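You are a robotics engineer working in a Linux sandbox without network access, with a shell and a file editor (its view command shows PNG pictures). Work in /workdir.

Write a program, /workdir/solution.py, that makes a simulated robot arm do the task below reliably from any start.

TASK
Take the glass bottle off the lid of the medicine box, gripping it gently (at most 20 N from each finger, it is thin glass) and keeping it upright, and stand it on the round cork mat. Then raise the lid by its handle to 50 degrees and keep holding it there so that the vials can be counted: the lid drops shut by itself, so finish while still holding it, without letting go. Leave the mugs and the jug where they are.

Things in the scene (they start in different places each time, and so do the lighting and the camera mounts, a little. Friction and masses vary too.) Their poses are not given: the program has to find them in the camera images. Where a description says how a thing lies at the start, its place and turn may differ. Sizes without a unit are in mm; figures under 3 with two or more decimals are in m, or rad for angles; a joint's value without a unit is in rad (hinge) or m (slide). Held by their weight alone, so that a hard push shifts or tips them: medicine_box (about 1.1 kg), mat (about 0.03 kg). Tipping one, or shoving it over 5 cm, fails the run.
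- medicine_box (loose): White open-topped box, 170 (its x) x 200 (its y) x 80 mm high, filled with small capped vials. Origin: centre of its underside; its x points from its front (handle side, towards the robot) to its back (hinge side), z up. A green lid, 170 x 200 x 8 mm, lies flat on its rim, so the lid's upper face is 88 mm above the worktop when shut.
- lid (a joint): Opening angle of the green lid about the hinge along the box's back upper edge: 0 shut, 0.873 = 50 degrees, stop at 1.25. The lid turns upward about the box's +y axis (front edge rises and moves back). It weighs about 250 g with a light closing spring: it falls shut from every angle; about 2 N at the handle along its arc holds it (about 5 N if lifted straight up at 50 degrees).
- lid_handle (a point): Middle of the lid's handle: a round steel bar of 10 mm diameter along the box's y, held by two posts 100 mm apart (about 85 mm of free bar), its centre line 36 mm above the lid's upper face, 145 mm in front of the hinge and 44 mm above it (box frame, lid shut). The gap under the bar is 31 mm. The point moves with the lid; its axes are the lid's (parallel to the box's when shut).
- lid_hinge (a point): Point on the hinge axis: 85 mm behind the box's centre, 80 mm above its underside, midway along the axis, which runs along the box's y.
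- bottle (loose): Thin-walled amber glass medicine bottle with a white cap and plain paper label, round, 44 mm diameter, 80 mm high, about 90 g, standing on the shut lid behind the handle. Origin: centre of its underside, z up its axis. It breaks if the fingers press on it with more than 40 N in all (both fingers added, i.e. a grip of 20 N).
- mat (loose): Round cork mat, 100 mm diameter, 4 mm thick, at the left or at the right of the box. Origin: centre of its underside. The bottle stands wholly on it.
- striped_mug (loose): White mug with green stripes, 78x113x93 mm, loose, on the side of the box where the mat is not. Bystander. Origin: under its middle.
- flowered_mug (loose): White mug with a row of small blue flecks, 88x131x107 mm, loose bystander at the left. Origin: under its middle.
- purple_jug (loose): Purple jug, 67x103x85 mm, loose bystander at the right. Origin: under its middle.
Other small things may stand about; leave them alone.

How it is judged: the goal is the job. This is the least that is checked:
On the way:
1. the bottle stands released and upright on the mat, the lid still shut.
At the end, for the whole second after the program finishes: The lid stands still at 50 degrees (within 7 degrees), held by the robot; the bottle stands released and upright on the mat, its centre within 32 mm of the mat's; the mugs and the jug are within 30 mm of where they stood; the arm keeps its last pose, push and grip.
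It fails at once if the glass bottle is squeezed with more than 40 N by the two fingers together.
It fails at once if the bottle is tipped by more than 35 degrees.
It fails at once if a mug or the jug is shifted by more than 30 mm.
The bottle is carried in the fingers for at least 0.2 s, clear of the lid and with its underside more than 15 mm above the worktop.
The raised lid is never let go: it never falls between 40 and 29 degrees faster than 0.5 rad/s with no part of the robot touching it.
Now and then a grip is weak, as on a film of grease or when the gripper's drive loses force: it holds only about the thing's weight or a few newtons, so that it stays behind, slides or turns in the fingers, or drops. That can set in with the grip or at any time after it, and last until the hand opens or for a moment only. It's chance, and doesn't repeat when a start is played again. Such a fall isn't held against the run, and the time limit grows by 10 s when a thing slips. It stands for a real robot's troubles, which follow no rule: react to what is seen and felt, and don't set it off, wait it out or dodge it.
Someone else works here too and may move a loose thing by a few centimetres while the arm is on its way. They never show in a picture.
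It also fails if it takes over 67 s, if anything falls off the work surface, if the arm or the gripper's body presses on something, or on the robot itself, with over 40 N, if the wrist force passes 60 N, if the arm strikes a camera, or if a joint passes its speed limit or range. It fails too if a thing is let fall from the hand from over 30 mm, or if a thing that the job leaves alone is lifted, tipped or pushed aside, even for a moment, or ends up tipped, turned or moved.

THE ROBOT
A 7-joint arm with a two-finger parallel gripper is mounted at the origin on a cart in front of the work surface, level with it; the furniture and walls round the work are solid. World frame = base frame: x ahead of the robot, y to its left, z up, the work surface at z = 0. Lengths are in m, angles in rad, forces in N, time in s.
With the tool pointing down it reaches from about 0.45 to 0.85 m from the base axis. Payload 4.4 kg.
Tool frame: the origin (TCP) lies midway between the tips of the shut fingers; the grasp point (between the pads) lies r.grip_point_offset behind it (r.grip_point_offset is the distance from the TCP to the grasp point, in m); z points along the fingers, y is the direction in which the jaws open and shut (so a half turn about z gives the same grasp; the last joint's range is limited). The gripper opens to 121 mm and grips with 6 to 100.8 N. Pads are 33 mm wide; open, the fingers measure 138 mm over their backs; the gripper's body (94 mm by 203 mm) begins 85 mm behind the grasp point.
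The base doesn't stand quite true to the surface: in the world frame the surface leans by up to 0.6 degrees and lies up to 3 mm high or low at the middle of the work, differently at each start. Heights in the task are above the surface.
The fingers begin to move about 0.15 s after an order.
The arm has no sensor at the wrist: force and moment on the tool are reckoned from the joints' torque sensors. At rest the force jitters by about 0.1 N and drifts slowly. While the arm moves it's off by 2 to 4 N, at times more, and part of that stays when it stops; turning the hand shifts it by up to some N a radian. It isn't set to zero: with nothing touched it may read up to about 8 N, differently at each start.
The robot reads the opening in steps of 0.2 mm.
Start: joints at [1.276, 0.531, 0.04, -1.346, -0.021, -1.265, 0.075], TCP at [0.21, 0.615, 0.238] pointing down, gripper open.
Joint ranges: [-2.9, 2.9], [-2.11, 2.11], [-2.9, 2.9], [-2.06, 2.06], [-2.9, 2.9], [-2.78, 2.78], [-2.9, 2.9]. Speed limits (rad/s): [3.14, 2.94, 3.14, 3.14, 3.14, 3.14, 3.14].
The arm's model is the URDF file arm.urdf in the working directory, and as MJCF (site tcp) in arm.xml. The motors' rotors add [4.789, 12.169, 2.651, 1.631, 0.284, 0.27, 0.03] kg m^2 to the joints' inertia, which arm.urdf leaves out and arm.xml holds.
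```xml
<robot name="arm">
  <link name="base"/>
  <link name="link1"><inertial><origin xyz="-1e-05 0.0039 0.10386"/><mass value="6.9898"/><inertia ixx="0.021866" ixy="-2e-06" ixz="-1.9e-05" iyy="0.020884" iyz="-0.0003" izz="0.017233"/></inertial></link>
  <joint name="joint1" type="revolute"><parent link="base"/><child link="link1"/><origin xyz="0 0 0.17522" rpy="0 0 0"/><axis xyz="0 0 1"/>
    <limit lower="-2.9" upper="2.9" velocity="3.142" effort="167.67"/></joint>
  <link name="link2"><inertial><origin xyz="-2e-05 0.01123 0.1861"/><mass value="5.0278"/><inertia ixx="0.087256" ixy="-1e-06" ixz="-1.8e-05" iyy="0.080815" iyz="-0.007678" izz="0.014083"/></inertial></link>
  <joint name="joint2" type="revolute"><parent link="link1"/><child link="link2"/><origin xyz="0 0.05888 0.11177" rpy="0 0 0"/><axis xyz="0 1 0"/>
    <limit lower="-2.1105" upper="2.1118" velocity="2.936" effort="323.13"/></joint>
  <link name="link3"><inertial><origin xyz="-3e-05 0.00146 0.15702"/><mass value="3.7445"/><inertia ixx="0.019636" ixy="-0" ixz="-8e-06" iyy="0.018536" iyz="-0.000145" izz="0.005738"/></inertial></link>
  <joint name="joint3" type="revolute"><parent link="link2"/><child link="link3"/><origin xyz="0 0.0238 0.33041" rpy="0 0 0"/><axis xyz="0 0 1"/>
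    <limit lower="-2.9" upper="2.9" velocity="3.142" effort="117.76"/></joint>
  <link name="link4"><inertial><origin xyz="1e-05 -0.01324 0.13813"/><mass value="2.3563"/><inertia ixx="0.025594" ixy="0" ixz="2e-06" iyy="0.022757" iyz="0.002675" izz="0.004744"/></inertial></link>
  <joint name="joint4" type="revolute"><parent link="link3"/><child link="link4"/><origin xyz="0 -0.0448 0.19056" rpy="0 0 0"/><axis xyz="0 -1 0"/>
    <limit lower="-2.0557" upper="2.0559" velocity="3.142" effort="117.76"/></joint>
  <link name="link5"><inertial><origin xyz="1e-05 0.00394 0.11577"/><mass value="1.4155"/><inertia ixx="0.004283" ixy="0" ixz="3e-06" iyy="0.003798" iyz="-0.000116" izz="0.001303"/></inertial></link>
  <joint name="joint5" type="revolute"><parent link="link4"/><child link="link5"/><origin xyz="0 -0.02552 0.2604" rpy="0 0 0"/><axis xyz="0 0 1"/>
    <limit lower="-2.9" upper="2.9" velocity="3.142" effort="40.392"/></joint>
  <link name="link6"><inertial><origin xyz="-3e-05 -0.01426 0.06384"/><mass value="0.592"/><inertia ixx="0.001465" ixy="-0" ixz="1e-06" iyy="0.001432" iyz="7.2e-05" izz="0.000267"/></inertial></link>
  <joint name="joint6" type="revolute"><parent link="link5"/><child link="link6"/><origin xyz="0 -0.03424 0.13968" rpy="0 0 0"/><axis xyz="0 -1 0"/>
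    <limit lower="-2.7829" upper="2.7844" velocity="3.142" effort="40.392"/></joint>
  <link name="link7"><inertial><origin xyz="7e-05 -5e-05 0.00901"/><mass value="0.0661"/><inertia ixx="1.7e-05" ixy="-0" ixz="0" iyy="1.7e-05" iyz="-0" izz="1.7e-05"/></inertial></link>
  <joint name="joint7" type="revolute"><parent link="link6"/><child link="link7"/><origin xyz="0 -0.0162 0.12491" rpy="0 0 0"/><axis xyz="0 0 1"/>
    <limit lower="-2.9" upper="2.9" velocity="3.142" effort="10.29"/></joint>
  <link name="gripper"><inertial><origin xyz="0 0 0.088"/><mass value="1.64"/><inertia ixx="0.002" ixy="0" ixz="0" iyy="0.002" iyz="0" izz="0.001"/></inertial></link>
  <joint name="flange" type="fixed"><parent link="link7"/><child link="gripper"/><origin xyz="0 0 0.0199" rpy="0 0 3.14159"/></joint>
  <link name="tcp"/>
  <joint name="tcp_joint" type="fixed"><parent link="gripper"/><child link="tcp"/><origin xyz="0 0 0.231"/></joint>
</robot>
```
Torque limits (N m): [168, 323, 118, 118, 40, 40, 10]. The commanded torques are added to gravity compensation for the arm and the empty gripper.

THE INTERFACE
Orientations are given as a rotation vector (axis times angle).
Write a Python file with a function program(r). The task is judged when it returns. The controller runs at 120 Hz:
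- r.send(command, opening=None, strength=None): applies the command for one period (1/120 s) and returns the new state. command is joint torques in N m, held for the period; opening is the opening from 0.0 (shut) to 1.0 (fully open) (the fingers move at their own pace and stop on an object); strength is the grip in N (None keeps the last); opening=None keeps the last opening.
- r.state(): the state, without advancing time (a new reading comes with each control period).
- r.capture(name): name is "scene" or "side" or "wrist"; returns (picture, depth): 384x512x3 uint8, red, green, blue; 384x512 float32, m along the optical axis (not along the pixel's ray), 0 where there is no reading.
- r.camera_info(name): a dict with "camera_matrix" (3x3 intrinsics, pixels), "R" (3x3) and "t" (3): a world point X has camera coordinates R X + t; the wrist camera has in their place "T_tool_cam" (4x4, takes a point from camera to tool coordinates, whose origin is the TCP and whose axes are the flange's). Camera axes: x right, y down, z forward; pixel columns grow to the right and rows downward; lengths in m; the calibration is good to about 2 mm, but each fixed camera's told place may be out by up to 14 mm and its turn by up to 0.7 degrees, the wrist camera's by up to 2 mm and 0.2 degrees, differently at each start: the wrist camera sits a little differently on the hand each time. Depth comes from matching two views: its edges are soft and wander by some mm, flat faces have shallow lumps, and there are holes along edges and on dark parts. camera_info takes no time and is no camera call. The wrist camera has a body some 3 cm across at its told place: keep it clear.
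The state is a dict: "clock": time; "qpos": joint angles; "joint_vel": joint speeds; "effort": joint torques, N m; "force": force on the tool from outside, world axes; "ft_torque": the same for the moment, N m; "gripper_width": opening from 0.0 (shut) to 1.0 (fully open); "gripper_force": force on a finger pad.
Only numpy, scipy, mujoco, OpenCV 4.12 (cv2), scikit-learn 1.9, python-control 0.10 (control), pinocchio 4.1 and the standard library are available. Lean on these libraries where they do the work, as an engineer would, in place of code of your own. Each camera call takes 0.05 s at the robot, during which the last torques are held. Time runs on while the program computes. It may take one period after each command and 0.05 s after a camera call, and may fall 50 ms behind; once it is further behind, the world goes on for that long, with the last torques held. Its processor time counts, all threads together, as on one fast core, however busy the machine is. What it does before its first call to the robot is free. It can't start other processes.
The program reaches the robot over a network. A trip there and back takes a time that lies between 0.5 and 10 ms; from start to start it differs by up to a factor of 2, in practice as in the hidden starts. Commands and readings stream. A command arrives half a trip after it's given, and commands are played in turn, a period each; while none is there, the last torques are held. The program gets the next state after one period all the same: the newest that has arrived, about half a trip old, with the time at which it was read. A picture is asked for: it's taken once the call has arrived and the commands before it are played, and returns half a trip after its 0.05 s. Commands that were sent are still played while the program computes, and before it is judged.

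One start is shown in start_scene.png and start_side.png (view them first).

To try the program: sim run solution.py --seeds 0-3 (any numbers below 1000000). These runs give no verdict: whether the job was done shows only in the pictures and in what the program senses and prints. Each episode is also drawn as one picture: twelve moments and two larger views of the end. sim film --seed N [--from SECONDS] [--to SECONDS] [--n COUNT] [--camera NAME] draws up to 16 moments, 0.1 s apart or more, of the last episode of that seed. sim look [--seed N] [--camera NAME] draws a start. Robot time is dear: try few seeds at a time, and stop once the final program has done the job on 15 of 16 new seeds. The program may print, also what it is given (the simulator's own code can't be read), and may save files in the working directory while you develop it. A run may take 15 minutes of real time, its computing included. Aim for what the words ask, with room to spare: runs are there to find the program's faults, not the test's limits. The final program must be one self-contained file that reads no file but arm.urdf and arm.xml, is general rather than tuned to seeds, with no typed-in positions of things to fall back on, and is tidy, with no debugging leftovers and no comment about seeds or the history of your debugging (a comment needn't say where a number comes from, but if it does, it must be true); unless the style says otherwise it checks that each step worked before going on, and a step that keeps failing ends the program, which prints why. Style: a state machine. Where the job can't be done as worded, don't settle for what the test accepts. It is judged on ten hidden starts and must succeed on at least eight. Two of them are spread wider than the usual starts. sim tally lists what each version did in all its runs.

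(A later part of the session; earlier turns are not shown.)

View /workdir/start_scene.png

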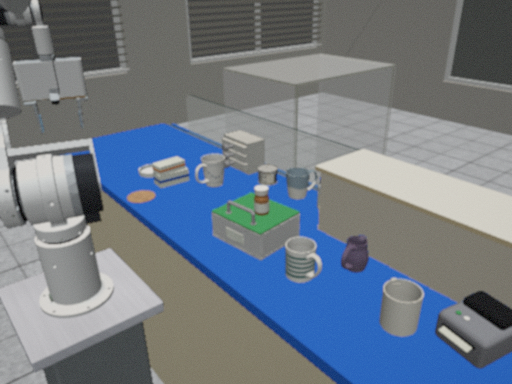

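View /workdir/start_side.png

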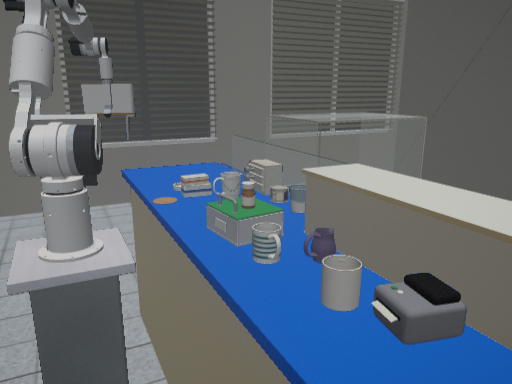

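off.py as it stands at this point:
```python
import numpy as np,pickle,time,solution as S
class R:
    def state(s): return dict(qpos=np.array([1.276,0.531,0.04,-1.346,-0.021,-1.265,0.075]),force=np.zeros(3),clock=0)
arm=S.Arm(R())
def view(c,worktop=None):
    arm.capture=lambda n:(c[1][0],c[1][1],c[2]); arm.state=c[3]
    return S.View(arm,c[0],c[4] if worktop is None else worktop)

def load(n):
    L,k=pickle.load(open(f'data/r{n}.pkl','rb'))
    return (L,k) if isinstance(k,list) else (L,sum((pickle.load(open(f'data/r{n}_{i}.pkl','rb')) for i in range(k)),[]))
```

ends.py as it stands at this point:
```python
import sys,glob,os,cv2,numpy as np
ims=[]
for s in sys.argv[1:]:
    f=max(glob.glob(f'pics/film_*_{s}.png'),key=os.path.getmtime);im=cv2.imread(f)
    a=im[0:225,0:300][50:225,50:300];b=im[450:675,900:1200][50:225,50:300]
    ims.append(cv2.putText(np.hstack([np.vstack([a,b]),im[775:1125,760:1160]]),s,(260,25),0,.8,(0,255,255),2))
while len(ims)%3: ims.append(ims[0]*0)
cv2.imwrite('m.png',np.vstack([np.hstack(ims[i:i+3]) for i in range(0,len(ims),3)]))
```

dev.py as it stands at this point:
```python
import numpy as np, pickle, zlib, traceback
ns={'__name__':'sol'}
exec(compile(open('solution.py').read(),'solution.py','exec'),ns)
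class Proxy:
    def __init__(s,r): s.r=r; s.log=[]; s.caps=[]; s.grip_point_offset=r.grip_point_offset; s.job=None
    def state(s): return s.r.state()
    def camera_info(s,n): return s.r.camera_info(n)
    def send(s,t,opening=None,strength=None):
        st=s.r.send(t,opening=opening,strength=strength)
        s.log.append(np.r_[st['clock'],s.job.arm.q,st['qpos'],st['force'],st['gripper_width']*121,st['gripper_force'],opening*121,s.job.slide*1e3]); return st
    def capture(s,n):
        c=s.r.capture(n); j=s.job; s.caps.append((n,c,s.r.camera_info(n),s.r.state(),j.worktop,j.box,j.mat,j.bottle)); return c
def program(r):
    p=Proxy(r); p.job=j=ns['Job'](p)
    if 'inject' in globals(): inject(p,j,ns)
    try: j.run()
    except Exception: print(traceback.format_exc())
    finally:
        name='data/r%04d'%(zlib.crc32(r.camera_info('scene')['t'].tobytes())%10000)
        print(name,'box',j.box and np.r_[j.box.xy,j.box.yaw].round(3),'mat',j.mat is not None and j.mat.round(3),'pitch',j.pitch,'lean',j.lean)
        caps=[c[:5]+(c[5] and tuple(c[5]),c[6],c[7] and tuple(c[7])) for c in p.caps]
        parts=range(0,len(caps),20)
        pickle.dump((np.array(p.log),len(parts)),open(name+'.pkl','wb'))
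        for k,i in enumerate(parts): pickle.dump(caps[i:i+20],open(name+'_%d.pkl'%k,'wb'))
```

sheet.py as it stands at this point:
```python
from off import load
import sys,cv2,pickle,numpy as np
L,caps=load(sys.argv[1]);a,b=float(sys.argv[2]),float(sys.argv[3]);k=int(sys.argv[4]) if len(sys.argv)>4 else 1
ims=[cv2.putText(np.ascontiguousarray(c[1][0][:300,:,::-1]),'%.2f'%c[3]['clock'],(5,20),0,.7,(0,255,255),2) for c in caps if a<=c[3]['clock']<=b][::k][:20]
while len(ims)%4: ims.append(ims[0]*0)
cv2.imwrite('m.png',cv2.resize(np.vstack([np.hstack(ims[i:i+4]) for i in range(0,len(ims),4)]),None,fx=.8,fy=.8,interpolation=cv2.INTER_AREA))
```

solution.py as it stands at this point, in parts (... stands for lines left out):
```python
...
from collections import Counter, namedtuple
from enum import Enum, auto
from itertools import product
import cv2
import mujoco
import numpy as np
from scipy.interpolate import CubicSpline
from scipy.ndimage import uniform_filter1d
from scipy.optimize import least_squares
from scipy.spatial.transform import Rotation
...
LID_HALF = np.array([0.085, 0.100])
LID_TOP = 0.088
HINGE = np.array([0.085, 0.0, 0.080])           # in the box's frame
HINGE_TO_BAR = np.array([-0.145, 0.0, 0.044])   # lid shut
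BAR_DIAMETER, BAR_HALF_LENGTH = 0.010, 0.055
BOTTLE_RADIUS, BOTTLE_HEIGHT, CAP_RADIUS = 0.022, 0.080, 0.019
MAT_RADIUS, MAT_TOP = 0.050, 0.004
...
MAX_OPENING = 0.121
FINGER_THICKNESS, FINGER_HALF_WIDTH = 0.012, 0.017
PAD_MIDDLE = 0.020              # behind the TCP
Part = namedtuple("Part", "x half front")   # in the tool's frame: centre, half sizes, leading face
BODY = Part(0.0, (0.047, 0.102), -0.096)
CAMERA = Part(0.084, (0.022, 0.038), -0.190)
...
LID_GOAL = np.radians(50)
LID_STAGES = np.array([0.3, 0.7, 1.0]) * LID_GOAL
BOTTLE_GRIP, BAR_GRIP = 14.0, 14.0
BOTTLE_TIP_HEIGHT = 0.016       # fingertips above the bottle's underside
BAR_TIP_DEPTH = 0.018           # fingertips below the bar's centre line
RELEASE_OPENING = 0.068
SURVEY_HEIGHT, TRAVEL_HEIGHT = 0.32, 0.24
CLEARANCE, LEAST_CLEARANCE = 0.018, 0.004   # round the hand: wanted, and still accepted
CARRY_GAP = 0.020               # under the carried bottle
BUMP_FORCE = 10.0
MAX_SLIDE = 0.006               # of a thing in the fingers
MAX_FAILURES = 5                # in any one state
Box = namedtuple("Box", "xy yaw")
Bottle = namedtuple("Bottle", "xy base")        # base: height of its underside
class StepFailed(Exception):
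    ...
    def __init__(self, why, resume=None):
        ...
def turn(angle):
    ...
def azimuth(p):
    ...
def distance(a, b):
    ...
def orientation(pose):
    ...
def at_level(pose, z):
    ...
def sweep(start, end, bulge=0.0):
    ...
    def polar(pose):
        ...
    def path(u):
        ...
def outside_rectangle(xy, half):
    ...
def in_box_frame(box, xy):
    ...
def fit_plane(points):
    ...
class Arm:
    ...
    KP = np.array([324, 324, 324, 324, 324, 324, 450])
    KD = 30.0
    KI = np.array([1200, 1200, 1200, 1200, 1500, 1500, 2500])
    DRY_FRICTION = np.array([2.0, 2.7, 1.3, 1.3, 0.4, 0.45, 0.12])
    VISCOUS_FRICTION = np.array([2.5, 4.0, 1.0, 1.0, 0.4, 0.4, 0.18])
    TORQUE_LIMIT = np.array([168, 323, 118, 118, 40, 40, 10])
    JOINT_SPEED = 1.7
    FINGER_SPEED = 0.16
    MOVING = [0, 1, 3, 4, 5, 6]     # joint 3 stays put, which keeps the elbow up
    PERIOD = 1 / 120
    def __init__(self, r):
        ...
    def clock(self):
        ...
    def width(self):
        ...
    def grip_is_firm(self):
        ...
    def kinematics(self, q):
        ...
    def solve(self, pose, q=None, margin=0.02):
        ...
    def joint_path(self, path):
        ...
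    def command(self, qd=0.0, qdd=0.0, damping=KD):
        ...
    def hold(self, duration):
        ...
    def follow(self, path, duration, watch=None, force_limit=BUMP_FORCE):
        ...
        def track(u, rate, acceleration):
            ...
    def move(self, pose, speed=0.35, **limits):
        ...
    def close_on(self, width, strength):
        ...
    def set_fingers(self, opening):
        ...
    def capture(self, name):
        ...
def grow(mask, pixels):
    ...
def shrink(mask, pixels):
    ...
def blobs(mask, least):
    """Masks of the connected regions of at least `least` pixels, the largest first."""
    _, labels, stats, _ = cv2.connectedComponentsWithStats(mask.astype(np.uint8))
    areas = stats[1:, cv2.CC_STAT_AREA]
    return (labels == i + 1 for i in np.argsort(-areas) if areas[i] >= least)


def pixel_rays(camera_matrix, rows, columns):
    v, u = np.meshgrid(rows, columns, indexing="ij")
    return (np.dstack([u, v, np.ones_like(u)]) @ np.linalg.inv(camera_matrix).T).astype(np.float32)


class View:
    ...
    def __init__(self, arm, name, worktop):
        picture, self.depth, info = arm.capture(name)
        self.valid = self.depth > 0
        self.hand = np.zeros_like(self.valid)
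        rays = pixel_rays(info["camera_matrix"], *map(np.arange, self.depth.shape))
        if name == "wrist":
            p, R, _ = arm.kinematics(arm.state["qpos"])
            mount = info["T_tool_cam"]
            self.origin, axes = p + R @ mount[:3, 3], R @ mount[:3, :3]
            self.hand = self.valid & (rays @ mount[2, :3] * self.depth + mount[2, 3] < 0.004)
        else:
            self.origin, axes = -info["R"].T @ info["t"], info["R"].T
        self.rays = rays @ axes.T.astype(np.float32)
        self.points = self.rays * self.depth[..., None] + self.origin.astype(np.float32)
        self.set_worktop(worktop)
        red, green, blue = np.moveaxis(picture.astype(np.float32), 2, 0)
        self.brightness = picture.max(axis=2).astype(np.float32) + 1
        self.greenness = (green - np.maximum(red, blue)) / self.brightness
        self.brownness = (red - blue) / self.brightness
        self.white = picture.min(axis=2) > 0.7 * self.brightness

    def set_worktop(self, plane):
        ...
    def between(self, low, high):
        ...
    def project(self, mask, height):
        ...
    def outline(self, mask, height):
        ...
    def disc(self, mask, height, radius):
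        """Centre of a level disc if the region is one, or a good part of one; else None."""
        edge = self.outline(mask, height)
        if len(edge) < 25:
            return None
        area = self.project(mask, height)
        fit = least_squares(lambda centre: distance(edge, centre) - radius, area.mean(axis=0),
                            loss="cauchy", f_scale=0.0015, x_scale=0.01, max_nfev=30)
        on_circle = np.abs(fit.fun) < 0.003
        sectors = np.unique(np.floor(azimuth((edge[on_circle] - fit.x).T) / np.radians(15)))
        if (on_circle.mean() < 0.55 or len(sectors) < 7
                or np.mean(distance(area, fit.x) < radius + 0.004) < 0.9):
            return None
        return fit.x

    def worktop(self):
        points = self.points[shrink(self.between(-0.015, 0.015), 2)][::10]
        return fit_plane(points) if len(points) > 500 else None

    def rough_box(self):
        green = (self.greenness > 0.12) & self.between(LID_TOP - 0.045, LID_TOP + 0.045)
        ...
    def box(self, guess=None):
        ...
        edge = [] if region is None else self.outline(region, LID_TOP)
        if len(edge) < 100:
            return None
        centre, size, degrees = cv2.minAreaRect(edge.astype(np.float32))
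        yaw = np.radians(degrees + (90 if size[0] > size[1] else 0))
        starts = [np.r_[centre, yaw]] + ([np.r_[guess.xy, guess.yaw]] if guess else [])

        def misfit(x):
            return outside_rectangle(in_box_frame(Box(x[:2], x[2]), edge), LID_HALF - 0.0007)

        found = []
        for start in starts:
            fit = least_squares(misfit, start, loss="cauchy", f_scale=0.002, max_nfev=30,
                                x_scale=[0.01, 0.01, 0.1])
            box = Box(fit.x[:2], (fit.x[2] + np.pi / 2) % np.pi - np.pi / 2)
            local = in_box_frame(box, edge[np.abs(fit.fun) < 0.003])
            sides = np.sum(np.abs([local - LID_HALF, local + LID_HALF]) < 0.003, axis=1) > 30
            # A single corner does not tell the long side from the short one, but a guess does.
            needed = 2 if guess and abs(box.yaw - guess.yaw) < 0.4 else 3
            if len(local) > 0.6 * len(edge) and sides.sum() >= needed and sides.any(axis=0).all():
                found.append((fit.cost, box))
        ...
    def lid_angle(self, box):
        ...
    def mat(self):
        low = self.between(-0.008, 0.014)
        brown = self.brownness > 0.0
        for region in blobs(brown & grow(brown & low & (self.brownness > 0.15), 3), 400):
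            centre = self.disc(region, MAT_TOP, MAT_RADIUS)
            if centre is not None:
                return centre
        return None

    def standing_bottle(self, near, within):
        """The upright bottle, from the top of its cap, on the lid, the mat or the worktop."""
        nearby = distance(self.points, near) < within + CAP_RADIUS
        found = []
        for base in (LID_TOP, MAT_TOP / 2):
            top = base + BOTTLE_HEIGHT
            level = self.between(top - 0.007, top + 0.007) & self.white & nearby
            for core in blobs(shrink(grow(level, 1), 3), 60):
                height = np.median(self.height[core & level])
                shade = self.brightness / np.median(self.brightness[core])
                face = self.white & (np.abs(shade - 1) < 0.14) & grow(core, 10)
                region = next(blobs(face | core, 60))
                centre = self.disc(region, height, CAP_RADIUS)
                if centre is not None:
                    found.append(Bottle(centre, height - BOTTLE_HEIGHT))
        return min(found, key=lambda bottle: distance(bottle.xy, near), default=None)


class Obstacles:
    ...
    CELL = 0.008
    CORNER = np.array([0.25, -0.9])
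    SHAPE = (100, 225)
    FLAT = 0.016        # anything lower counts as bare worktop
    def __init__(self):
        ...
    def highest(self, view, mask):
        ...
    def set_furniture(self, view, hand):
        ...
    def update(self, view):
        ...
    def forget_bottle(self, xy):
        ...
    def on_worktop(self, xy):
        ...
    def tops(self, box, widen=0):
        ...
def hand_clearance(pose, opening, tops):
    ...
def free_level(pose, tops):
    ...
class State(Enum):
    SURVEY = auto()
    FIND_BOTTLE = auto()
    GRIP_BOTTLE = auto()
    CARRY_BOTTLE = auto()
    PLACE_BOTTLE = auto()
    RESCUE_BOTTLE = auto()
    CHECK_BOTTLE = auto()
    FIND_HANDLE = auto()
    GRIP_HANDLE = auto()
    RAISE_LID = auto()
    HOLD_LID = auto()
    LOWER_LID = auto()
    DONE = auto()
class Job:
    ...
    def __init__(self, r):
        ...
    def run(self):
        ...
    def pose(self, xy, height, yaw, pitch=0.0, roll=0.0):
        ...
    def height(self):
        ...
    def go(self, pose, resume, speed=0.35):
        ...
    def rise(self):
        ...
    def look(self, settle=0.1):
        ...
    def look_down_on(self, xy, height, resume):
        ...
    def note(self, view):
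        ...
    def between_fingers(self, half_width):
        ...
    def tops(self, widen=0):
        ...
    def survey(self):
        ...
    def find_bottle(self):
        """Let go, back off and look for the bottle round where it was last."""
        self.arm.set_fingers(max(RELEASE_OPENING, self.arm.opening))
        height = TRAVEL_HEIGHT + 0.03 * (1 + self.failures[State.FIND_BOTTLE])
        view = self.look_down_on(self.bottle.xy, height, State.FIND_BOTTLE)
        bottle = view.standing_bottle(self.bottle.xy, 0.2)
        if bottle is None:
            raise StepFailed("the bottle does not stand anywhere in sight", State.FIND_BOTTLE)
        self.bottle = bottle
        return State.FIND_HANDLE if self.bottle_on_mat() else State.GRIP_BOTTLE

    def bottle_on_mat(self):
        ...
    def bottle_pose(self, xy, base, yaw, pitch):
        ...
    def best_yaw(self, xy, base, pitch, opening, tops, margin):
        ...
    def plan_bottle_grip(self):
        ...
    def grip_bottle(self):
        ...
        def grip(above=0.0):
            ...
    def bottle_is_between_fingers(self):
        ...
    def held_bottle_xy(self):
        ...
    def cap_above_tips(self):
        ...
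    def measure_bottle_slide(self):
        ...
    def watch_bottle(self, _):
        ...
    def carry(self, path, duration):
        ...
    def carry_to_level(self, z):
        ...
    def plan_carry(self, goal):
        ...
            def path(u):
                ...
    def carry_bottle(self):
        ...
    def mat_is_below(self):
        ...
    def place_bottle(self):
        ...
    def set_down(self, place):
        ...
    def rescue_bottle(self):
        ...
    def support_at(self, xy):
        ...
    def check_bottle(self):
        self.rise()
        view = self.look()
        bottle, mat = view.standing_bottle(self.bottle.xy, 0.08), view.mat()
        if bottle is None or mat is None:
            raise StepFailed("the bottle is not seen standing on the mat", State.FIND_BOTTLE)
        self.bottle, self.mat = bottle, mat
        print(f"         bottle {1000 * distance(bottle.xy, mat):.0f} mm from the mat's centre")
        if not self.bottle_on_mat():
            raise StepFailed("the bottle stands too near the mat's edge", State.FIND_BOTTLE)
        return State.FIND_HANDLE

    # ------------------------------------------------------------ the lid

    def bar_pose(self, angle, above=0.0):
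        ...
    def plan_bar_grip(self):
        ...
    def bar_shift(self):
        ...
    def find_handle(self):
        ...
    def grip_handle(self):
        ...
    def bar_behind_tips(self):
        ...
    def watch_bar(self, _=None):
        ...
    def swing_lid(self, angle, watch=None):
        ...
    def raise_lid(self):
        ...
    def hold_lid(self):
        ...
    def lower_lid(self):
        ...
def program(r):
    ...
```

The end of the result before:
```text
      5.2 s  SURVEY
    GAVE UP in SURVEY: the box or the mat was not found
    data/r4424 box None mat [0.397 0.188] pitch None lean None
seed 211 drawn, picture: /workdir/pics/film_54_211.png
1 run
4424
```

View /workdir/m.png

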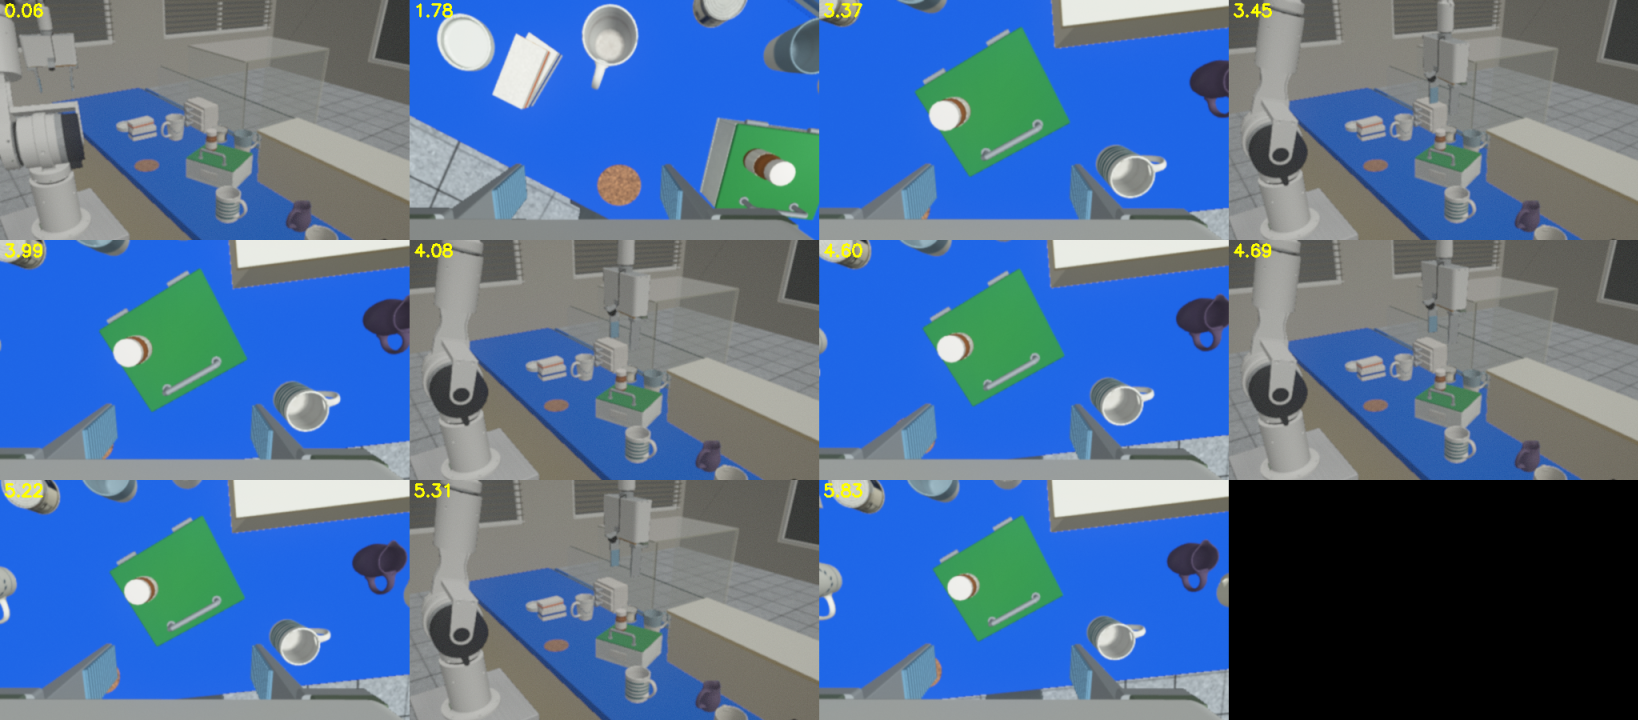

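```bash
cd /workdir; cat > an6.py <<'E'
from off import *
import cv2
L,caps=load('4424')
for c in caps:
    if c[0]!='wrist':continue
    v=view(c);green=v.greenness>.1;level=v.between(.076,.1);reg=next(S.blobs(green&S.grow(green&level,6),2000),None)
    print(c[4],c[5],(green&level).sum(),np.median(v.height[green&v.valid]),v.box())
    e=v.outline(reg,.088);ce,sz,dg=cv2.minAreaRect(e.astype(np.float32));print('  ',len(e),ce,sz,dg)
    yaw=np.radians(dg+(90 if sz[0]>sz[1] else 0))
    f=S.least_squares(lambda x:S.outside_rectangle(S.in_box_frame(S.Box(x[:2],x[2]),e),S.LID_HALF-.0007),np.r_[ce,yaw],loss='cauchy',f_scale=.002,max_nfev=30,x_scale=[.01,.01,.1])
    loc=S.in_box_frame(S.Box(f.x[:2],f.x[2]),e);print('  ',f.x,np.percentile(f.fun,[5,25,50,75,95]).round(4),np.sum(np.abs([loc-S.LID_HALF,loc+S.LID_HALF])<.003,axis=1).ravel())
E
python3 an6.py
```

```text
[0. 0. 0.] None 9352 0.08883986 None
   216 (0.5955848097801208, -0.0336410328745842) (0.1622369885444641, 0.19882512092590332) 22.340167999267578
   [ 0.5919014  -0.03570357  0.38986444] [-0.0016 -0.0005 -0.0001  0.0002  0.0006] [101  95   0  13]
[0. 0. 0.] None 16374 0.08844963 None
   376 (0.5947227478027344, -0.03930594027042389) (0.16737087070941925, 0.19647613167762756) 22.481473922729492
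   [ 0.59306437 -0.03876053  0.39226257] [-0.0032 -0.0024 -0.001  -0.0004  0.0002] [134   2  22 120]
[-0.00252008  0.00441524  0.00287082] None 14853 0.08742727 None
   370 (0.5947241187095642, -0.03955073654651642) (0.16688832640647888, 0.19584013521671295) 22.43758773803711
   [ 0.59289305 -0.03870247  0.39221222] [-0.0039 -0.0029 -0.0011 -0.0004  0.0001] [125   0   4 114]
[-0.00253408  0.00449369  0.00298714] None 13701 0.0873597 None
   349 (0.5947191119194031, -0.039566345512866974) (0.16689887642860413, 0.19571484625339508) 22.415569305419922
   [ 0.59270683 -0.03881936  0.39365862] [-0.0039 -0.003  -0.001  -0.0004  0.0003] [120   0   3 109]
[-0.00244202  0.004536    0.00299951] None 12570 0.08736092 None
   341 (0.5948176980018616, -0.03951337933540344) (0.1669425666332245, 0.19563846290111542) 22.429025650024414
   [ 0.59274856 -0.03866985  0.39212631] [-0.004  -0.0031 -0.0011 -0.0004  0.0003] [115   0   0 104]
[-0.00237724  0.00436465  0.00303441] None 11600 0.087369815 None
   324 (0.5946735143661499, -0.03951525688171387) (0.16677381098270416, 0.19564339518547058) 22.439006805419922
   [ 0.59250939 -0.03876578  0.39242344] [-0.0041 -0.0032 -0.0011 -0.0004  0.0005] [112   0   0  99]
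```

```bash
cd /workdir; cp solution.py old_solution.py; python3 - <<'E'
s=open('solution.py').read()
def rep(a,b,n=1):
    global s
    assert s.count(a)==n,(s.count(a),a)
    s=s.replace(a,b)
def span(a,b,new):
    global s
    i=s.index(a); j=s.index(b,i); s=s[:i]+new+s[j:]
rep('''def pixel_rays(''','''def fit_outline(outside, start, scale):
    """Place a shape on edge points, given their signed distances outside(placement) from it.

    Blur and lighting shift a colour edge, so the shape may also shrink or swell a little.
    Returns the cost, the placement, that inset, and which of the points lie on the outline.
    """
    def misfit(x):
        return np.r_[outside(x[:-1], x[-1]), np.full(12, x[-1] - 0.001)]

    fit = least_squares(misfit, np.r_[start, 0.001], loss="cauchy", f_scale=0.002,
                        x_scale=np.r_[scale, 0.01], max_nfev=30)
    inset = np.clip(fit.x[-1], -0.002, 0.004)
    return fit.cost, fit.x[:-1], inset, np.abs(outside(fit.x[:-1], inset)) < 0.003


def pixel_rays('''.replace("outside(placement) from it","outside(placement, inset)"))
span("        fit = least_squares(lambda centre","    def worktop",'''        _, centre, _, on_circle = fit_outline(lambda x, inset: distance(edge, x) - radius + inset,
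                                              area.mean(axis=0), [0.01, 0.01])
        sectors = np.unique(np.floor(azimuth((edge[on_circle] - centre).T) / np.radians(15)))
        if (on_circle.mean() < 0.55 or len(sectors) < 7
                or np.mean(distance(area, centre) < radius + 0.004) < 0.9):
            return None
        return centre

''')
span("        def misfit(x):\n            return outside_rectangle","            # A single corner",'''        def outside(x, inset):
            return outside_rectangle(in_box_frame(Box(x[:2], x[2]), edge), LID_HALF - inset)

        found = []
        for start in starts:
            cost, x, inset, on_outline = fit_outline(outside, start, [0.01, 0.01, 0.1])
            box = Box(x[:2], (x[2] + np.pi / 2) % np.pi - np.pi / 2)
            local, half = in_box_frame(box, edge[on_outline]), LID_HALF - inset
            sides = np.sum(np.abs([local - half, local + half]) < 0.003, axis=1) > 30
''')
rep("if len(local) > 0.6 * len(edge) and","if on_outline.mean() > 0.6 and")
rep("found.append((fit.cost, box))","found.append((cost, box))")
open('solution.py','w').write(s)
E
awk 'length>100' solution.py
cat > cmp.py <<'E'
from off import *
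import old_solution as O,glob,re,cv2
from collections import Counter,defaultdict
rng=np.random.default_rng(0)
def alter(im,k):
    f=im.astype(np.float32)
    if k==1:f=f*.45+rng.normal(0,2.5,f.shape)
    if k==2:f=f*1.35
    if k==3:f=f*[1.12,1,.82]
    if k==4:f=f*[.85,1,1.15]
    if k==5:f=f*.75+55
    if k==6:f=cv2.GaussianBlur(f,(0,0),1.2)
    return np.clip(f,0,255).astype(np.uint8)
cnt=defaultdict(Counter);err=defaultdict(list)
for n in [re.findall(r'r(\d+)\.pkl',f)[0] for f in glob.glob('data/r????.pkl')]:
    L,caps=load(n)
    for i,c in enumerate(caps[:-1]):
        if c[0]!='wrist' or np.abs(c[3]['joint_vel']).max()>.02: continue
        p=arm.kinematics(c[3]['qpos'])[0];w=c[3]['gripper_width']*121;nx=caps[i+1]
        tests=[]
        if w>60 and c[5] is not None and S.distance(p,c[5][0])<.09 and (p[2]>.14 or abs(w-90)<1) or n=='4424' and i>1: tests.append('box')
        if nx[6] is not None and S.distance(p,nx[6])<.12 and (w>60 and p[2]>.15 or 40<w<46 and p[2]>.035 and S.distance(p,nx[6])<.03): tests.append('mat')
        if nx[7] is not None and w>60 and p[2]>.16 and S.distance(p,nx[7][0])<.08: tests.append('cap')
        ref={}
        for k in range(7 if tests else 0):
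            im=alter(c[1][0],k)
            for M,nm in ((S,'new'),(O,'old')):
                arm.capture=lambda _:(im,c[1][1],c[2]);arm.state=c[3];v=M.View(arm,'wrist',c[4])
                for t in tests:
                    r=v.box(c[5] and M.Box(*c[5])) if t=='box' else v.mat() if t=='mat' else v.standing_bottle(nx[7][0],.08)
                    xy=None if r is None else r if t=='mat' else r.xy
                    cnt[t,nm][k]+=xy is None;cnt[t,nm]['n']+=k==0
                    if xy is None and nm=='new' and k==0: print('miss',t,n,round(c[3]['clock'],1))
                    if k==0 and nm=='new':ref[t]=xy
                    if xy is not None and ref[t] is not None: err[t,nm].append(S.distance(xy,ref[t]))
for k in sorted(cnt): print(k,'frames',cnt[k]['n'],'misses',[cnt[k][i] for i in range(7)],'shift mm 50/95/100',(1e3*np.percentile(err[k],[50,95,100])).round(1))
E
python3 cmp.py
```

```text
miss mat 8060 10.9
miss mat 8060 11.1
('box', 'new') frames 104 misses [0, 0, 0, 0, 0, 0, 0] shift mm 50/95/100 [0.1 0.5 0.9]
('box', 'old') frames 104 misses [4, 4, 4, 0, 4, 4, 4] shift mm 50/95/100 [0.9 1.8 2.6]
('cap', 'new') frames 44 misses [0, 0, 2, 5, 0, 2, 0] shift mm 50/95/100 [0.2 0.6 6.3]
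('cap', 'old') frames 44 misses [0, 0, 2, 5, 0, 2, 0] shift mm 50/95/100 [ 0.2  0.8 13.1]
('mat', 'new') frames 89 misses [2, 2, 2, 2, 4, 2, 3] shift mm 50/95/100 [0.000e+00 2.000e-01 2.582e+02]
('mat', 'old') frames 89 misses [2, 2, 2, 2, 10, 2, 6] shift mm 50/95/100 [  1.6   2.5 259.2]
```

```bash
cd /workdir; cat > an7.py <<'E'
from off import *
import glob,re,cv2
np.set_printoptions(precision=2,suppress=True,linewidth=200)
for n in [re.findall(r'r(\d+)\.pkl',f)[0] for f in glob.glob('data/r????.pkl')]:
    L,caps=load(n);W=[c for c in caps if c[0]=='wrist'][:3];out={}
    for c in W:
        v=view(c);im=c[1][0];m=v.mat();b=v.standing_bottle(np.array([.57,0]),.25)
        out['hand']=np.median(im[330:,100:400].reshape(-1,3),0)
        if m is not None:k=v.valid&(S.distance(v.points,m)<.04)&(v.height<.02);out['mat']=np.r_[np.median(im[k],0),np.median(v.brownness[k])]
        if b is not None:k=v.valid&(S.distance(v.points,b.xy)<.012)&(v.height>.16);out['cap']=np.median(im[k],0)
    print(n,out)
E
python3 an7.py; python3 - <<'E'
import cv2,glob,numpy as np
r=[]
for f in glob.glob('/workdir/pics/look_*.png'):
    if f.endswith('_7.png'):continue
    c=np.median(cv2.imread(f)[170:185,370:410,::-1].reshape(-1,3),0);r.append(c[2]/c[0])
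print('blue/red of the counter top over starts',np.percentile(r,[0,5,50,95,100]).round(2))
E
```

```text
2027 {'hand': array([117., 116., 108.]), 'cap': array([242., 237., 231.]), 'mat': array([198.  , 153.  ,  96.  ,   0.51])}
0586 {'hand': array([158., 157., 152.]), 'mat': array([154. , 111. ,  76. ,   0.5]), 'cap': array([218., 221., 208.])}
4306 {'hand': array([98., 95., 88.]), 'cap': array([248., 250., 249.]), 'mat': array([189.  , 154.  , 104.  ,   0.45])}
6371 {'hand': array([126., 126., 126.]), 'cap': array([249., 249., 249.]), 'mat': array([180.  , 138.  ,  90.  ,   0.49])}
5481 {'hand': array([102., 103.,  99.]), 'mat': array([211.  , 172.  , 122.  ,   0.42]), 'cap': array([247., 248., 245.])}
4424 {'hand': array([153., 157., 155.]), 'mat': array([171.  , 128.  ,  97.  ,   0.43]), 'cap': array([238., 237., 234.])}
9148 {'hand': array([92., 92., 89.]), 'mat': array([174.  , 131.  ,  98.  ,   0.44]), 'cap': array([242., 243., 241.])}
0318 {'hand': array([87., 88., 86.]), 'mat': array([174.  , 132.  ,  90.  ,   0.48]), 'cap': array([241., 242., 241.])}
5675 {'hand': array([131., 128., 116.]), 'cap': array([245., 243., 230.]), 'mat': array([198.  , 154.  , 105.  ,   0.47])}
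8060 {'hand': array([122., 125., 125.]), 'cap': array([248., 250., 247.]), 'mat': array([197.  , 154.  , 107.  ,   0.46])}
6668 {'hand': array([93., 92., 87.]), 'mat': array([217.  , 173.  , 120.  ,   0.44]), 'cap': array([251., 252., 252.])}
0359 {'hand': array([94., 93., 88.]), 'mat': array([179.  , 138.  ,  92.  ,   0.48]), 'cap': array([244., 245., 245.])}
8758 {'hand': array([129., 129., 127.]), 'mat': array([199.  , 154.  , 112.  ,   0.44]), 'cap': array([243., 246., 245.])}
6487 {'hand': array([91., 93., 91.]), 'cap': array([240., 240., 239.]), 'mat': array([198.  , 145.  , 100.  ,   0.49])}
4552 {'hand': array([98., 97., 92.]), 'cap': array([98., 97., 92.]), 'mat': array([182.  , 136.  ,  89.  ,   0.51])}
5357 {'hand': array([105., 105., 102.]), 'mat': array([170. , 125. ,  85. ,   0.5]), 'cap': array([218., 226., 213.])}
7232 {'hand': array([105., 107., 105.]), 'mat': array([154.  , 117.  ,  80.  ,   0.48]), 'cap': array([232., 235., 231.])}
blue/red of the counter top over starts [0.91 0.91 0.94 0.96 0.98]
```

```bash
cd /workdir; python3 - <<'E'
s=open('solution.py').read()
a="            if centre is not None:\n                return centre\n"
assert s.count(a)==1
s=s.replace(a,"            if centre is not None and np.median(self.brownness[region]) > 0.28:\n                return centre\n")
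open('solution.py','w').write(s)
E
python3 cmp.py | grep new; md5sum solution.py; sim run solution.py --seeds 211,300-307 | grep -v -E 'drawn|printed| s  (SURVEY|GRIP|CARRY|PLACE|CHECK|FIND_H|RAISE|HOLD)'; python3 ends.py 211 300 301 302 303 304 305 306 307
```

View /workdir/m.png

```text
('box', 'new') frames 104 misses [0, 0, 0, 0, 0, 0, 0] shift mm 50/95/100 [0.1 0.5 0.9]
('cap', 'new') frames 44 misses [0, 0, 2, 5, 0, 2, 0] shift mm 50/95/100 [0.2 0.6 6.3]
('mat', 'new') frames 89 misses [2, 2, 8, 2, 54, 9, 3] shift mm 50/95/100 [0.000e+00 2.000e-01 2.582e+02]
f140e3795b67c9ac8326ecfd964c173a  solution.py
seed 211: ran (24.48 s)
  peaks (forces smoothed over 0.04 s; joint_speed as a share of its limit): {'wrist_N': 6.65, 'joint_speed': 0.44}; upsets: ['mat was moved 22 mm at 8.4 s']
             the mat has moved
             bottle 1 mm from the mat's centre
             lid at 49.2 degrees
     23.2 s  DONE
seed 300: ran (26.28 s)
  peaks (forces smoothed over 0.04 s; joint_speed as a share of its limit): {'wrist_N': 5.08, 'joint_speed': 0.47}; upsets: ['mat was moved 15 mm at 10.2 s']
             the mat has moved
             bottle 1 mm from the mat's centre
             lid at 48.6 degrees
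     25.0 s  DONE
seed 301: ran (30.29 s)
  peaks (forces smoothed over 0.04 s; joint_speed as a share of its limit): {'wrist_N': 8.57, 'joint_speed': 0.54}; upsets: ['mat was moved 23 mm at 10.8 s']
             the mat is not under the bottle
     13.0 s  RESCUE_BOTTLE
     15.2 s  FIND_BOTTLE
             lid at 49.3 degrees
     29.0 s  DONE
seed 302: ran (24.99 s)
  peaks (forces smoothed over 0.04 s; joint_speed as a share of its limit): {'wrist_N': 9.95, 'joint_speed': 0.54}; upsets: ['mat was moved 35 mm at 8.6 s']
             the mat has moved
             bottle 1 mm from the mat's centre
             lid at 48.8 degrees
     23.7 s  DONE
seed 303: ran (25.23 s)
  peaks (forces smoothed over 0.04 s; joint_speed as a share of its limit): {'wrist_N': 10.81, 'joint_speed': 0.54}
             bottle 0 mm from the mat's centre
             lid at 49.0 degrees
     23.9 s  DONE
seed 304: ran (25.49 s)
  peaks (forces smoothed over 0.04 s; joint_speed as a share of its limit): {'wrist_N': 5.38, 'joint_speed': 0.54}
             bottle 2 mm from the mat's centre
             lid at 48.9 degrees
     24.2 s  DONE
seed 305: ran (27.82 s)
  peaks (forces smoothed over 0.04 s; joint_speed as a share of its limit): {'wrist_N': 7.84, 'joint_speed': 0.45}; upsets: ['mat was moved 32 mm at 11.0 s']
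             the mat has moved
             bottle 1 mm from the mat's centre
             lid at 49.2 degrees
     26.5 s  DONE
seed 306: ran (26.19 s)
  peaks (forces smoothed over 0.04 s; joint_speed as a share of its limit): {'wrist_N': 7.81, 'joint_speed': 0.45}; upsets: ['mat was moved 31 mm at 7.2 s']
             the mat has moved
             bottle 1 mm from the mat's centre
             lid at 49.0 degrees
     24.9 s  DONE
seed 307: ran (27.59 s)
  peaks (forces smoothed over 0.04 s; joint_speed as a share of its limit): {'wrist_N': 6.85, 'joint_speed': 0.53}
             bottle 1 mm from the mat's centre
             lid at 49.2 degrees
     26.3 s  DONE
9 run
```

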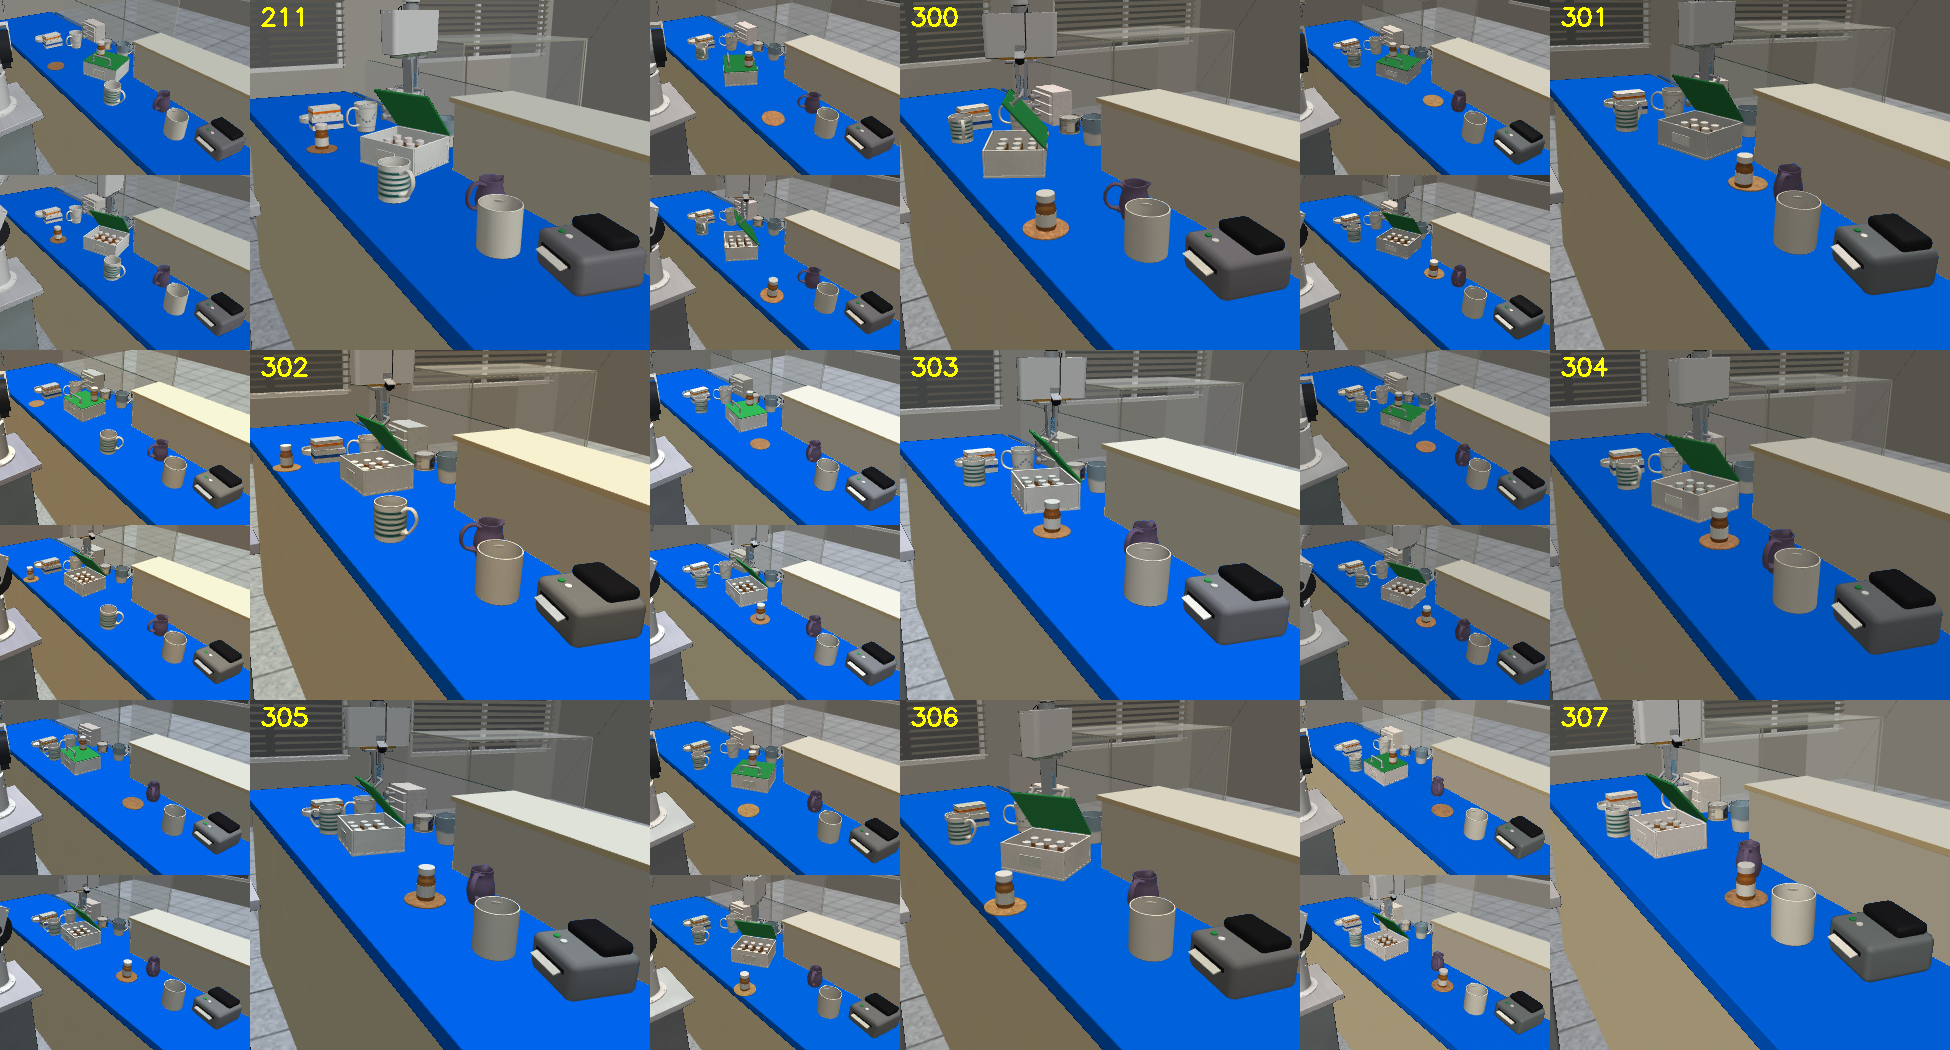

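```bash
cd /workdir; sim run dev.py --seeds 301 | tee o.txt | tail -22; n=$(grep -o 'data/r[0-9]*' o.txt | cut -c7-); python3 sheet.py $n 11.3 19; python3 - <<E
from off import *
import old_solution as O
L,caps=load('$n')
for c in caps:
    if c[0]=='wrist' and c[3]['clock']<19 and np.abs(c[3]['joint_vel']).max()<.03:
        v=view(c);o=O.View(arm,'wrist',c[4]);m=o.mat()
        print(round(c[3]['clock'],1),v.mat(),m,m is not None and np.median(v.brownness[v.valid&(S.distance(v.points,m)<.04)&(v.height<.012)]))
E
```

View /workdir/m.png

```text
seed 301: ran (30.29 s)
  peaks (forces smoothed over 0.04 s; joint_speed as a share of its limit): {'wrist_N': 8.57, 'joint_speed': 0.54}; upsets: ['mat was moved 23 mm at 10.8 s']
  printed:
      0.0 s  SURVEY
      5.2 s  GRIP_BOTTLE
      8.8 s  CARRY_BOTTLE
     12.0 s  PLACE_BOTTLE
             the mat is not under the bottle
     13.0 s  RESCUE_BOTTLE
     15.2 s  FIND_BOTTLE
     18.9 s  FIND_HANDLE
     20.4 s  GRIP_HANDLE
     23.5 s  RAISE_LID
     28.2 s  HOLD_LID
             lid at 49.3 degrees
     29.0 s  DONE
    data/r2086 box [0.597 0.016 0.385] mat [ 0.561 -0.302] pitch 0.13962634015954636 lean 0.0
seed 301 drawn, picture: /workdir/pics/film_64_301.png
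1 run
1.8 None None False
3.8 None None False
5.2 [ 0.56213028 -0.29740834] [ 0.56372198 -0.29791549] 0.38
6.8 [ 0.56057622 -0.30169195] [ 0.56104484 -0.3027028 ] 0.45549738
7.8 None None False
8.8 None None False
9.5 [ 0.56058626 -0.30163456] [ 0.56110395 -0.30274499] 0.46039605
12.0 None [ 0.59614861 -0.28051593] 0.24107143
12.1 None [ 0.59610036 -0.28050385] 0.24
12.2 None [ 0.59530978 -0.28044742] 0.23898122
12.9 None None False
13.0 None None False
13.1 None None False
18.8 None [ 0.57909755 -0.28866505] 0.16831683
```

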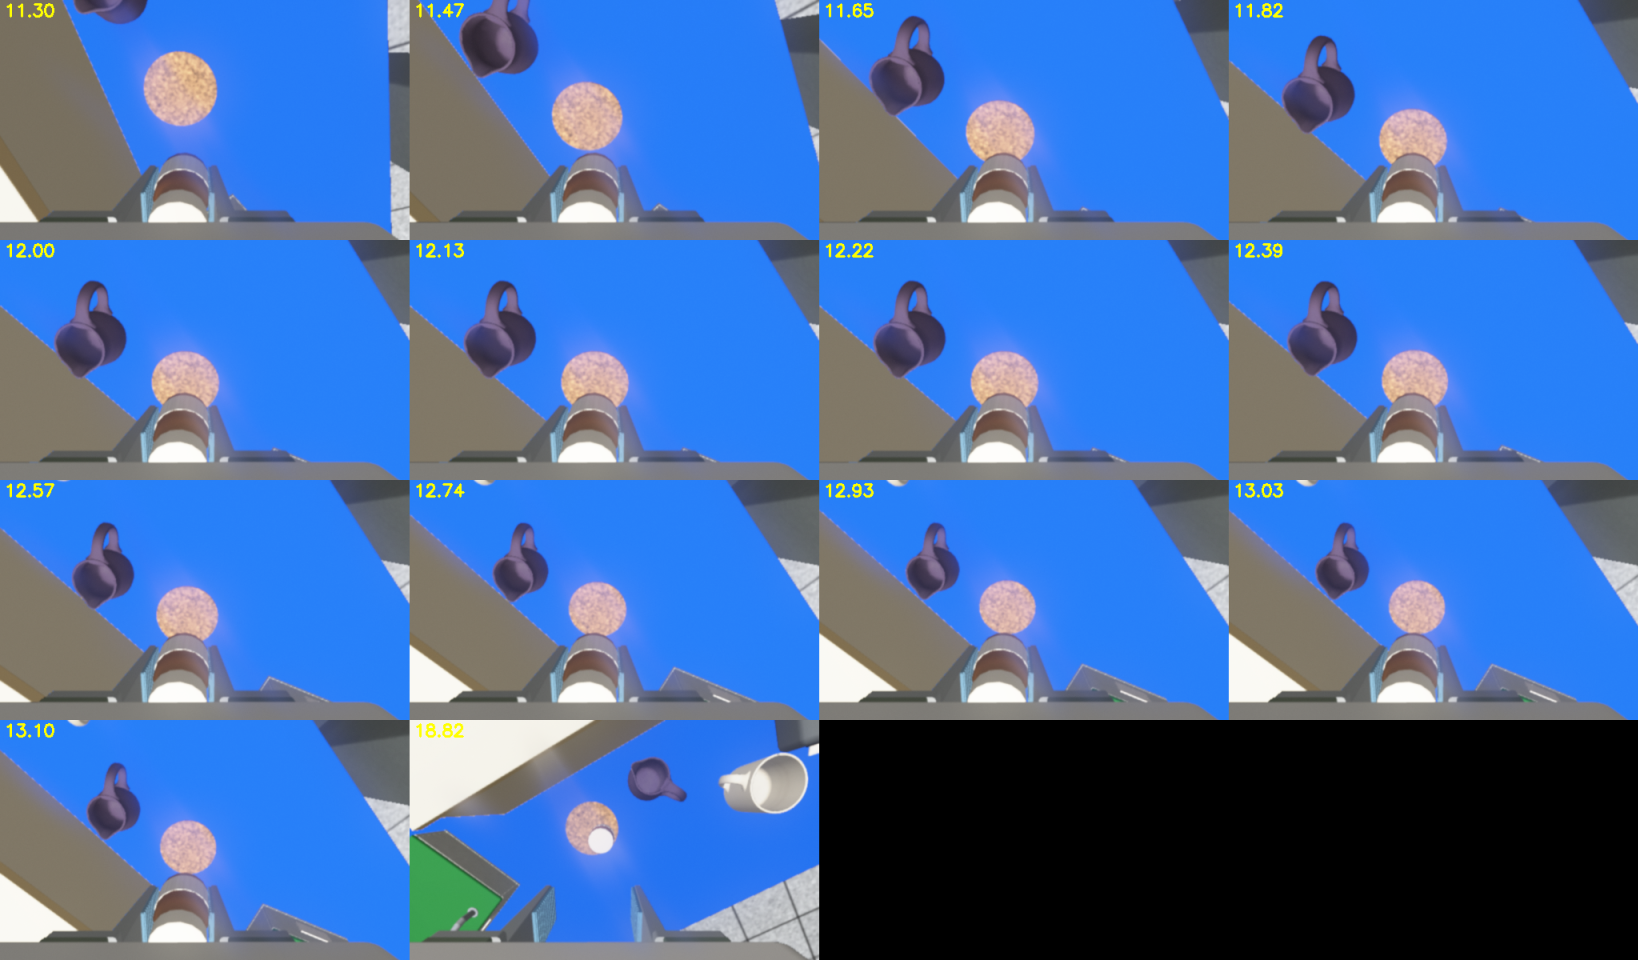

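```bash
cd /workdir; python3 - <<'E'
s=open('solution.py').read()
def rep(a,b,n=1):
    global s
    assert s.count(a)==n,(s.count(a),a)
    s=s.replace(a,b)
rep(" and np.median(self.brownness[region]) > 0.28","")
rep("self.brownness = (red - blue) / self.brightness","self.brownness = (red - np.minimum(green, blue)) / self.brightness")
rep('''        picture, self.depth, info = arm.capture(name)
''','''        picture, self.depth, info = arm.capture(name)
        picture = picture.astype(np.float32)
''')
rep('''mount[2, 3] < 0.004)
''','''mount[2, 3] < 0.004)
            grey = np.median(picture[-40::4, ::4], axis=(0, 1))     # the hand's body
            picture *= grey.mean() / grey
''')
rep("np.moveaxis(picture.astype(np.float32), 2, 0)","np.moveaxis(picture, 2, 0)")
rep("self.brightness = picture.max(axis=2).astype(np.float32) + 1","self.brightness = np.maximum(np.maximum(red, green), blue) + 1")
rep("self.white = picture.min(axis=2) > 0.7","self.white = np.minimum(np.minimum(red, green), blue) > 0.7")
rep('''        return State.FIND_HANDLE if self.bottle_on_mat() else State.GRIP_BOTTLE
''','''        if not self.bottle_on_mat():
            return State.GRIP_BOTTLE
        if view.mat() is None:
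            raise StepFailed("the mat does not show round the bottle", State.FIND_BOTTLE)
        return State.FIND_HANDLE
''')
open('solution.py','w').write(s)
E
awk 'length>100' solution.py; python3 cmp.py; python3 - <<E
from off import *
L,caps=load('2086')
for c in caps:
    if c[0]=='wrist' and c[3]['clock']<19 and np.abs(c[3]['joint_vel']).max()<.03:
        v=view(c);m=v.mat()
        print(round(c[3]['clock'],1),m,m is not None and np.percentile(v.brownness[v.valid&(S.distance(v.points,m)<.04)&(v.height<.012)],[5,50]))
import glob,re
for n in [re.findall(r'r(\d+)\.pkl',f)[0] for f in glob.glob('data/r????.pkl')]:
    L,caps=load(n);ms=[view(c).mat() for c in caps if c[0]=='wrist' and np.abs(c[3]['joint_vel']).max()<.02];ms=np.array([m for m in ms if m is not None])
    v=view(caps[-2]);print(n,len(ms),'mat spread mm',(1e3*S.distance(ms,ms[-1])).max().round(0),'lid',caps[-2][5] and np.degrees(v.lid_angle(S.Box(*caps[-2][5])) or 0).round(1))
E
```

```text
miss mat 8060 10.9
miss mat 8060 11.1
('box', 'new') frames 109 misses [0, 0, 0, 0, 0, 0, 0] shift mm 50/95/100 [0.  0.3 0.9]
('box', 'old') frames 109 misses [4, 4, 4, 0, 5, 5, 4] shift mm 50/95/100 [0.9 1.8 3.9]
('cap', 'new') frames 46 misses [0, 0, 3, 0, 0, 2, 0] shift mm 50/95/100 [0.1 0.4 3. ]
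('cap', 'old') frames 46 misses [0, 0, 3, 5, 0, 3, 0] shift mm 50/95/100 [ 0.2  0.9 13. ]
('mat', 'new') frames 96 misses [2, 2, 9, 3, 2, 8, 2] shift mm 50/95/100 [0.  0.2 2.2]
('mat', 'old') frames 96 misses [5, 2, 9, 2, 17, 7, 9] shift mm 50/95/100 [  1.7   2.9 259.5]
1.8 None False
3.8 [ 0.56262698 -0.30095184] [0.1479948  0.15826018]
5.2 [ 0.56214991 -0.29731232] [0.32209682 0.34426007]
6.8 [ 0.56070063 -0.30145203] [0.40582344 0.42273131]
7.8 None False
8.8 None False
9.5 [ 0.56054412 -0.30119987] [0.40944473 0.42719835]
12.0 [ 0.58376789 -0.28997924] [0.14947506 0.17117894]
12.1 [ 0.58363418 -0.29010373] [0.14911602 0.1703575 ]
12.2 [ 0.58370906 -0.2900866 ] [0.14908681 0.17075872]
12.9 [ 0.58389084 -0.28911256] [0.14050374 0.15247464]
13.0 [ 0.58412691 -0.28855473] [0.14102459 0.15264192]
13.1 [ 0.5837927  -0.28905877] [0.14121234 0.15264192]
18.8 [ 0.58232883 -0.28901804] [0.13670396 0.14757009]
2027 14 mat spread mm 1.0 lid 50.0
0586 5 mat spread mm 2.0 lid 49.9
4306 9 mat spread mm 17.0 lid 49.5
6371 10 mat spread mm 2.0 lid 49.7
5481 8 mat spread mm 29.0 lid 49.0
4424 1 mat spread mm 0.0 lid None
9148 24 mat spread mm 5.0 lid 49.3
0318 15 mat spread mm 2.0 lid 49.0
5675 15 mat spread mm 3.0 lid 49.8
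8060 11 mat spread mm 2.0 lid 49.2
6668 4 mat spread mm 2.0 lid 49.4
0359 8 mat spread mm 1.0 lid 49.9
8758 12 mat spread mm 23.0 lid 49.9
6487 9 mat spread mm 1.0 lid 49.1
4552 7 mat spread mm 2.0 lid 49.0
5357 11 mat spread mm 27.0 lid 49.0
2086 11 mat spread mm 25.0 lid 49.3
7232 11 mat spread mm 1.0 lid 46.3
```

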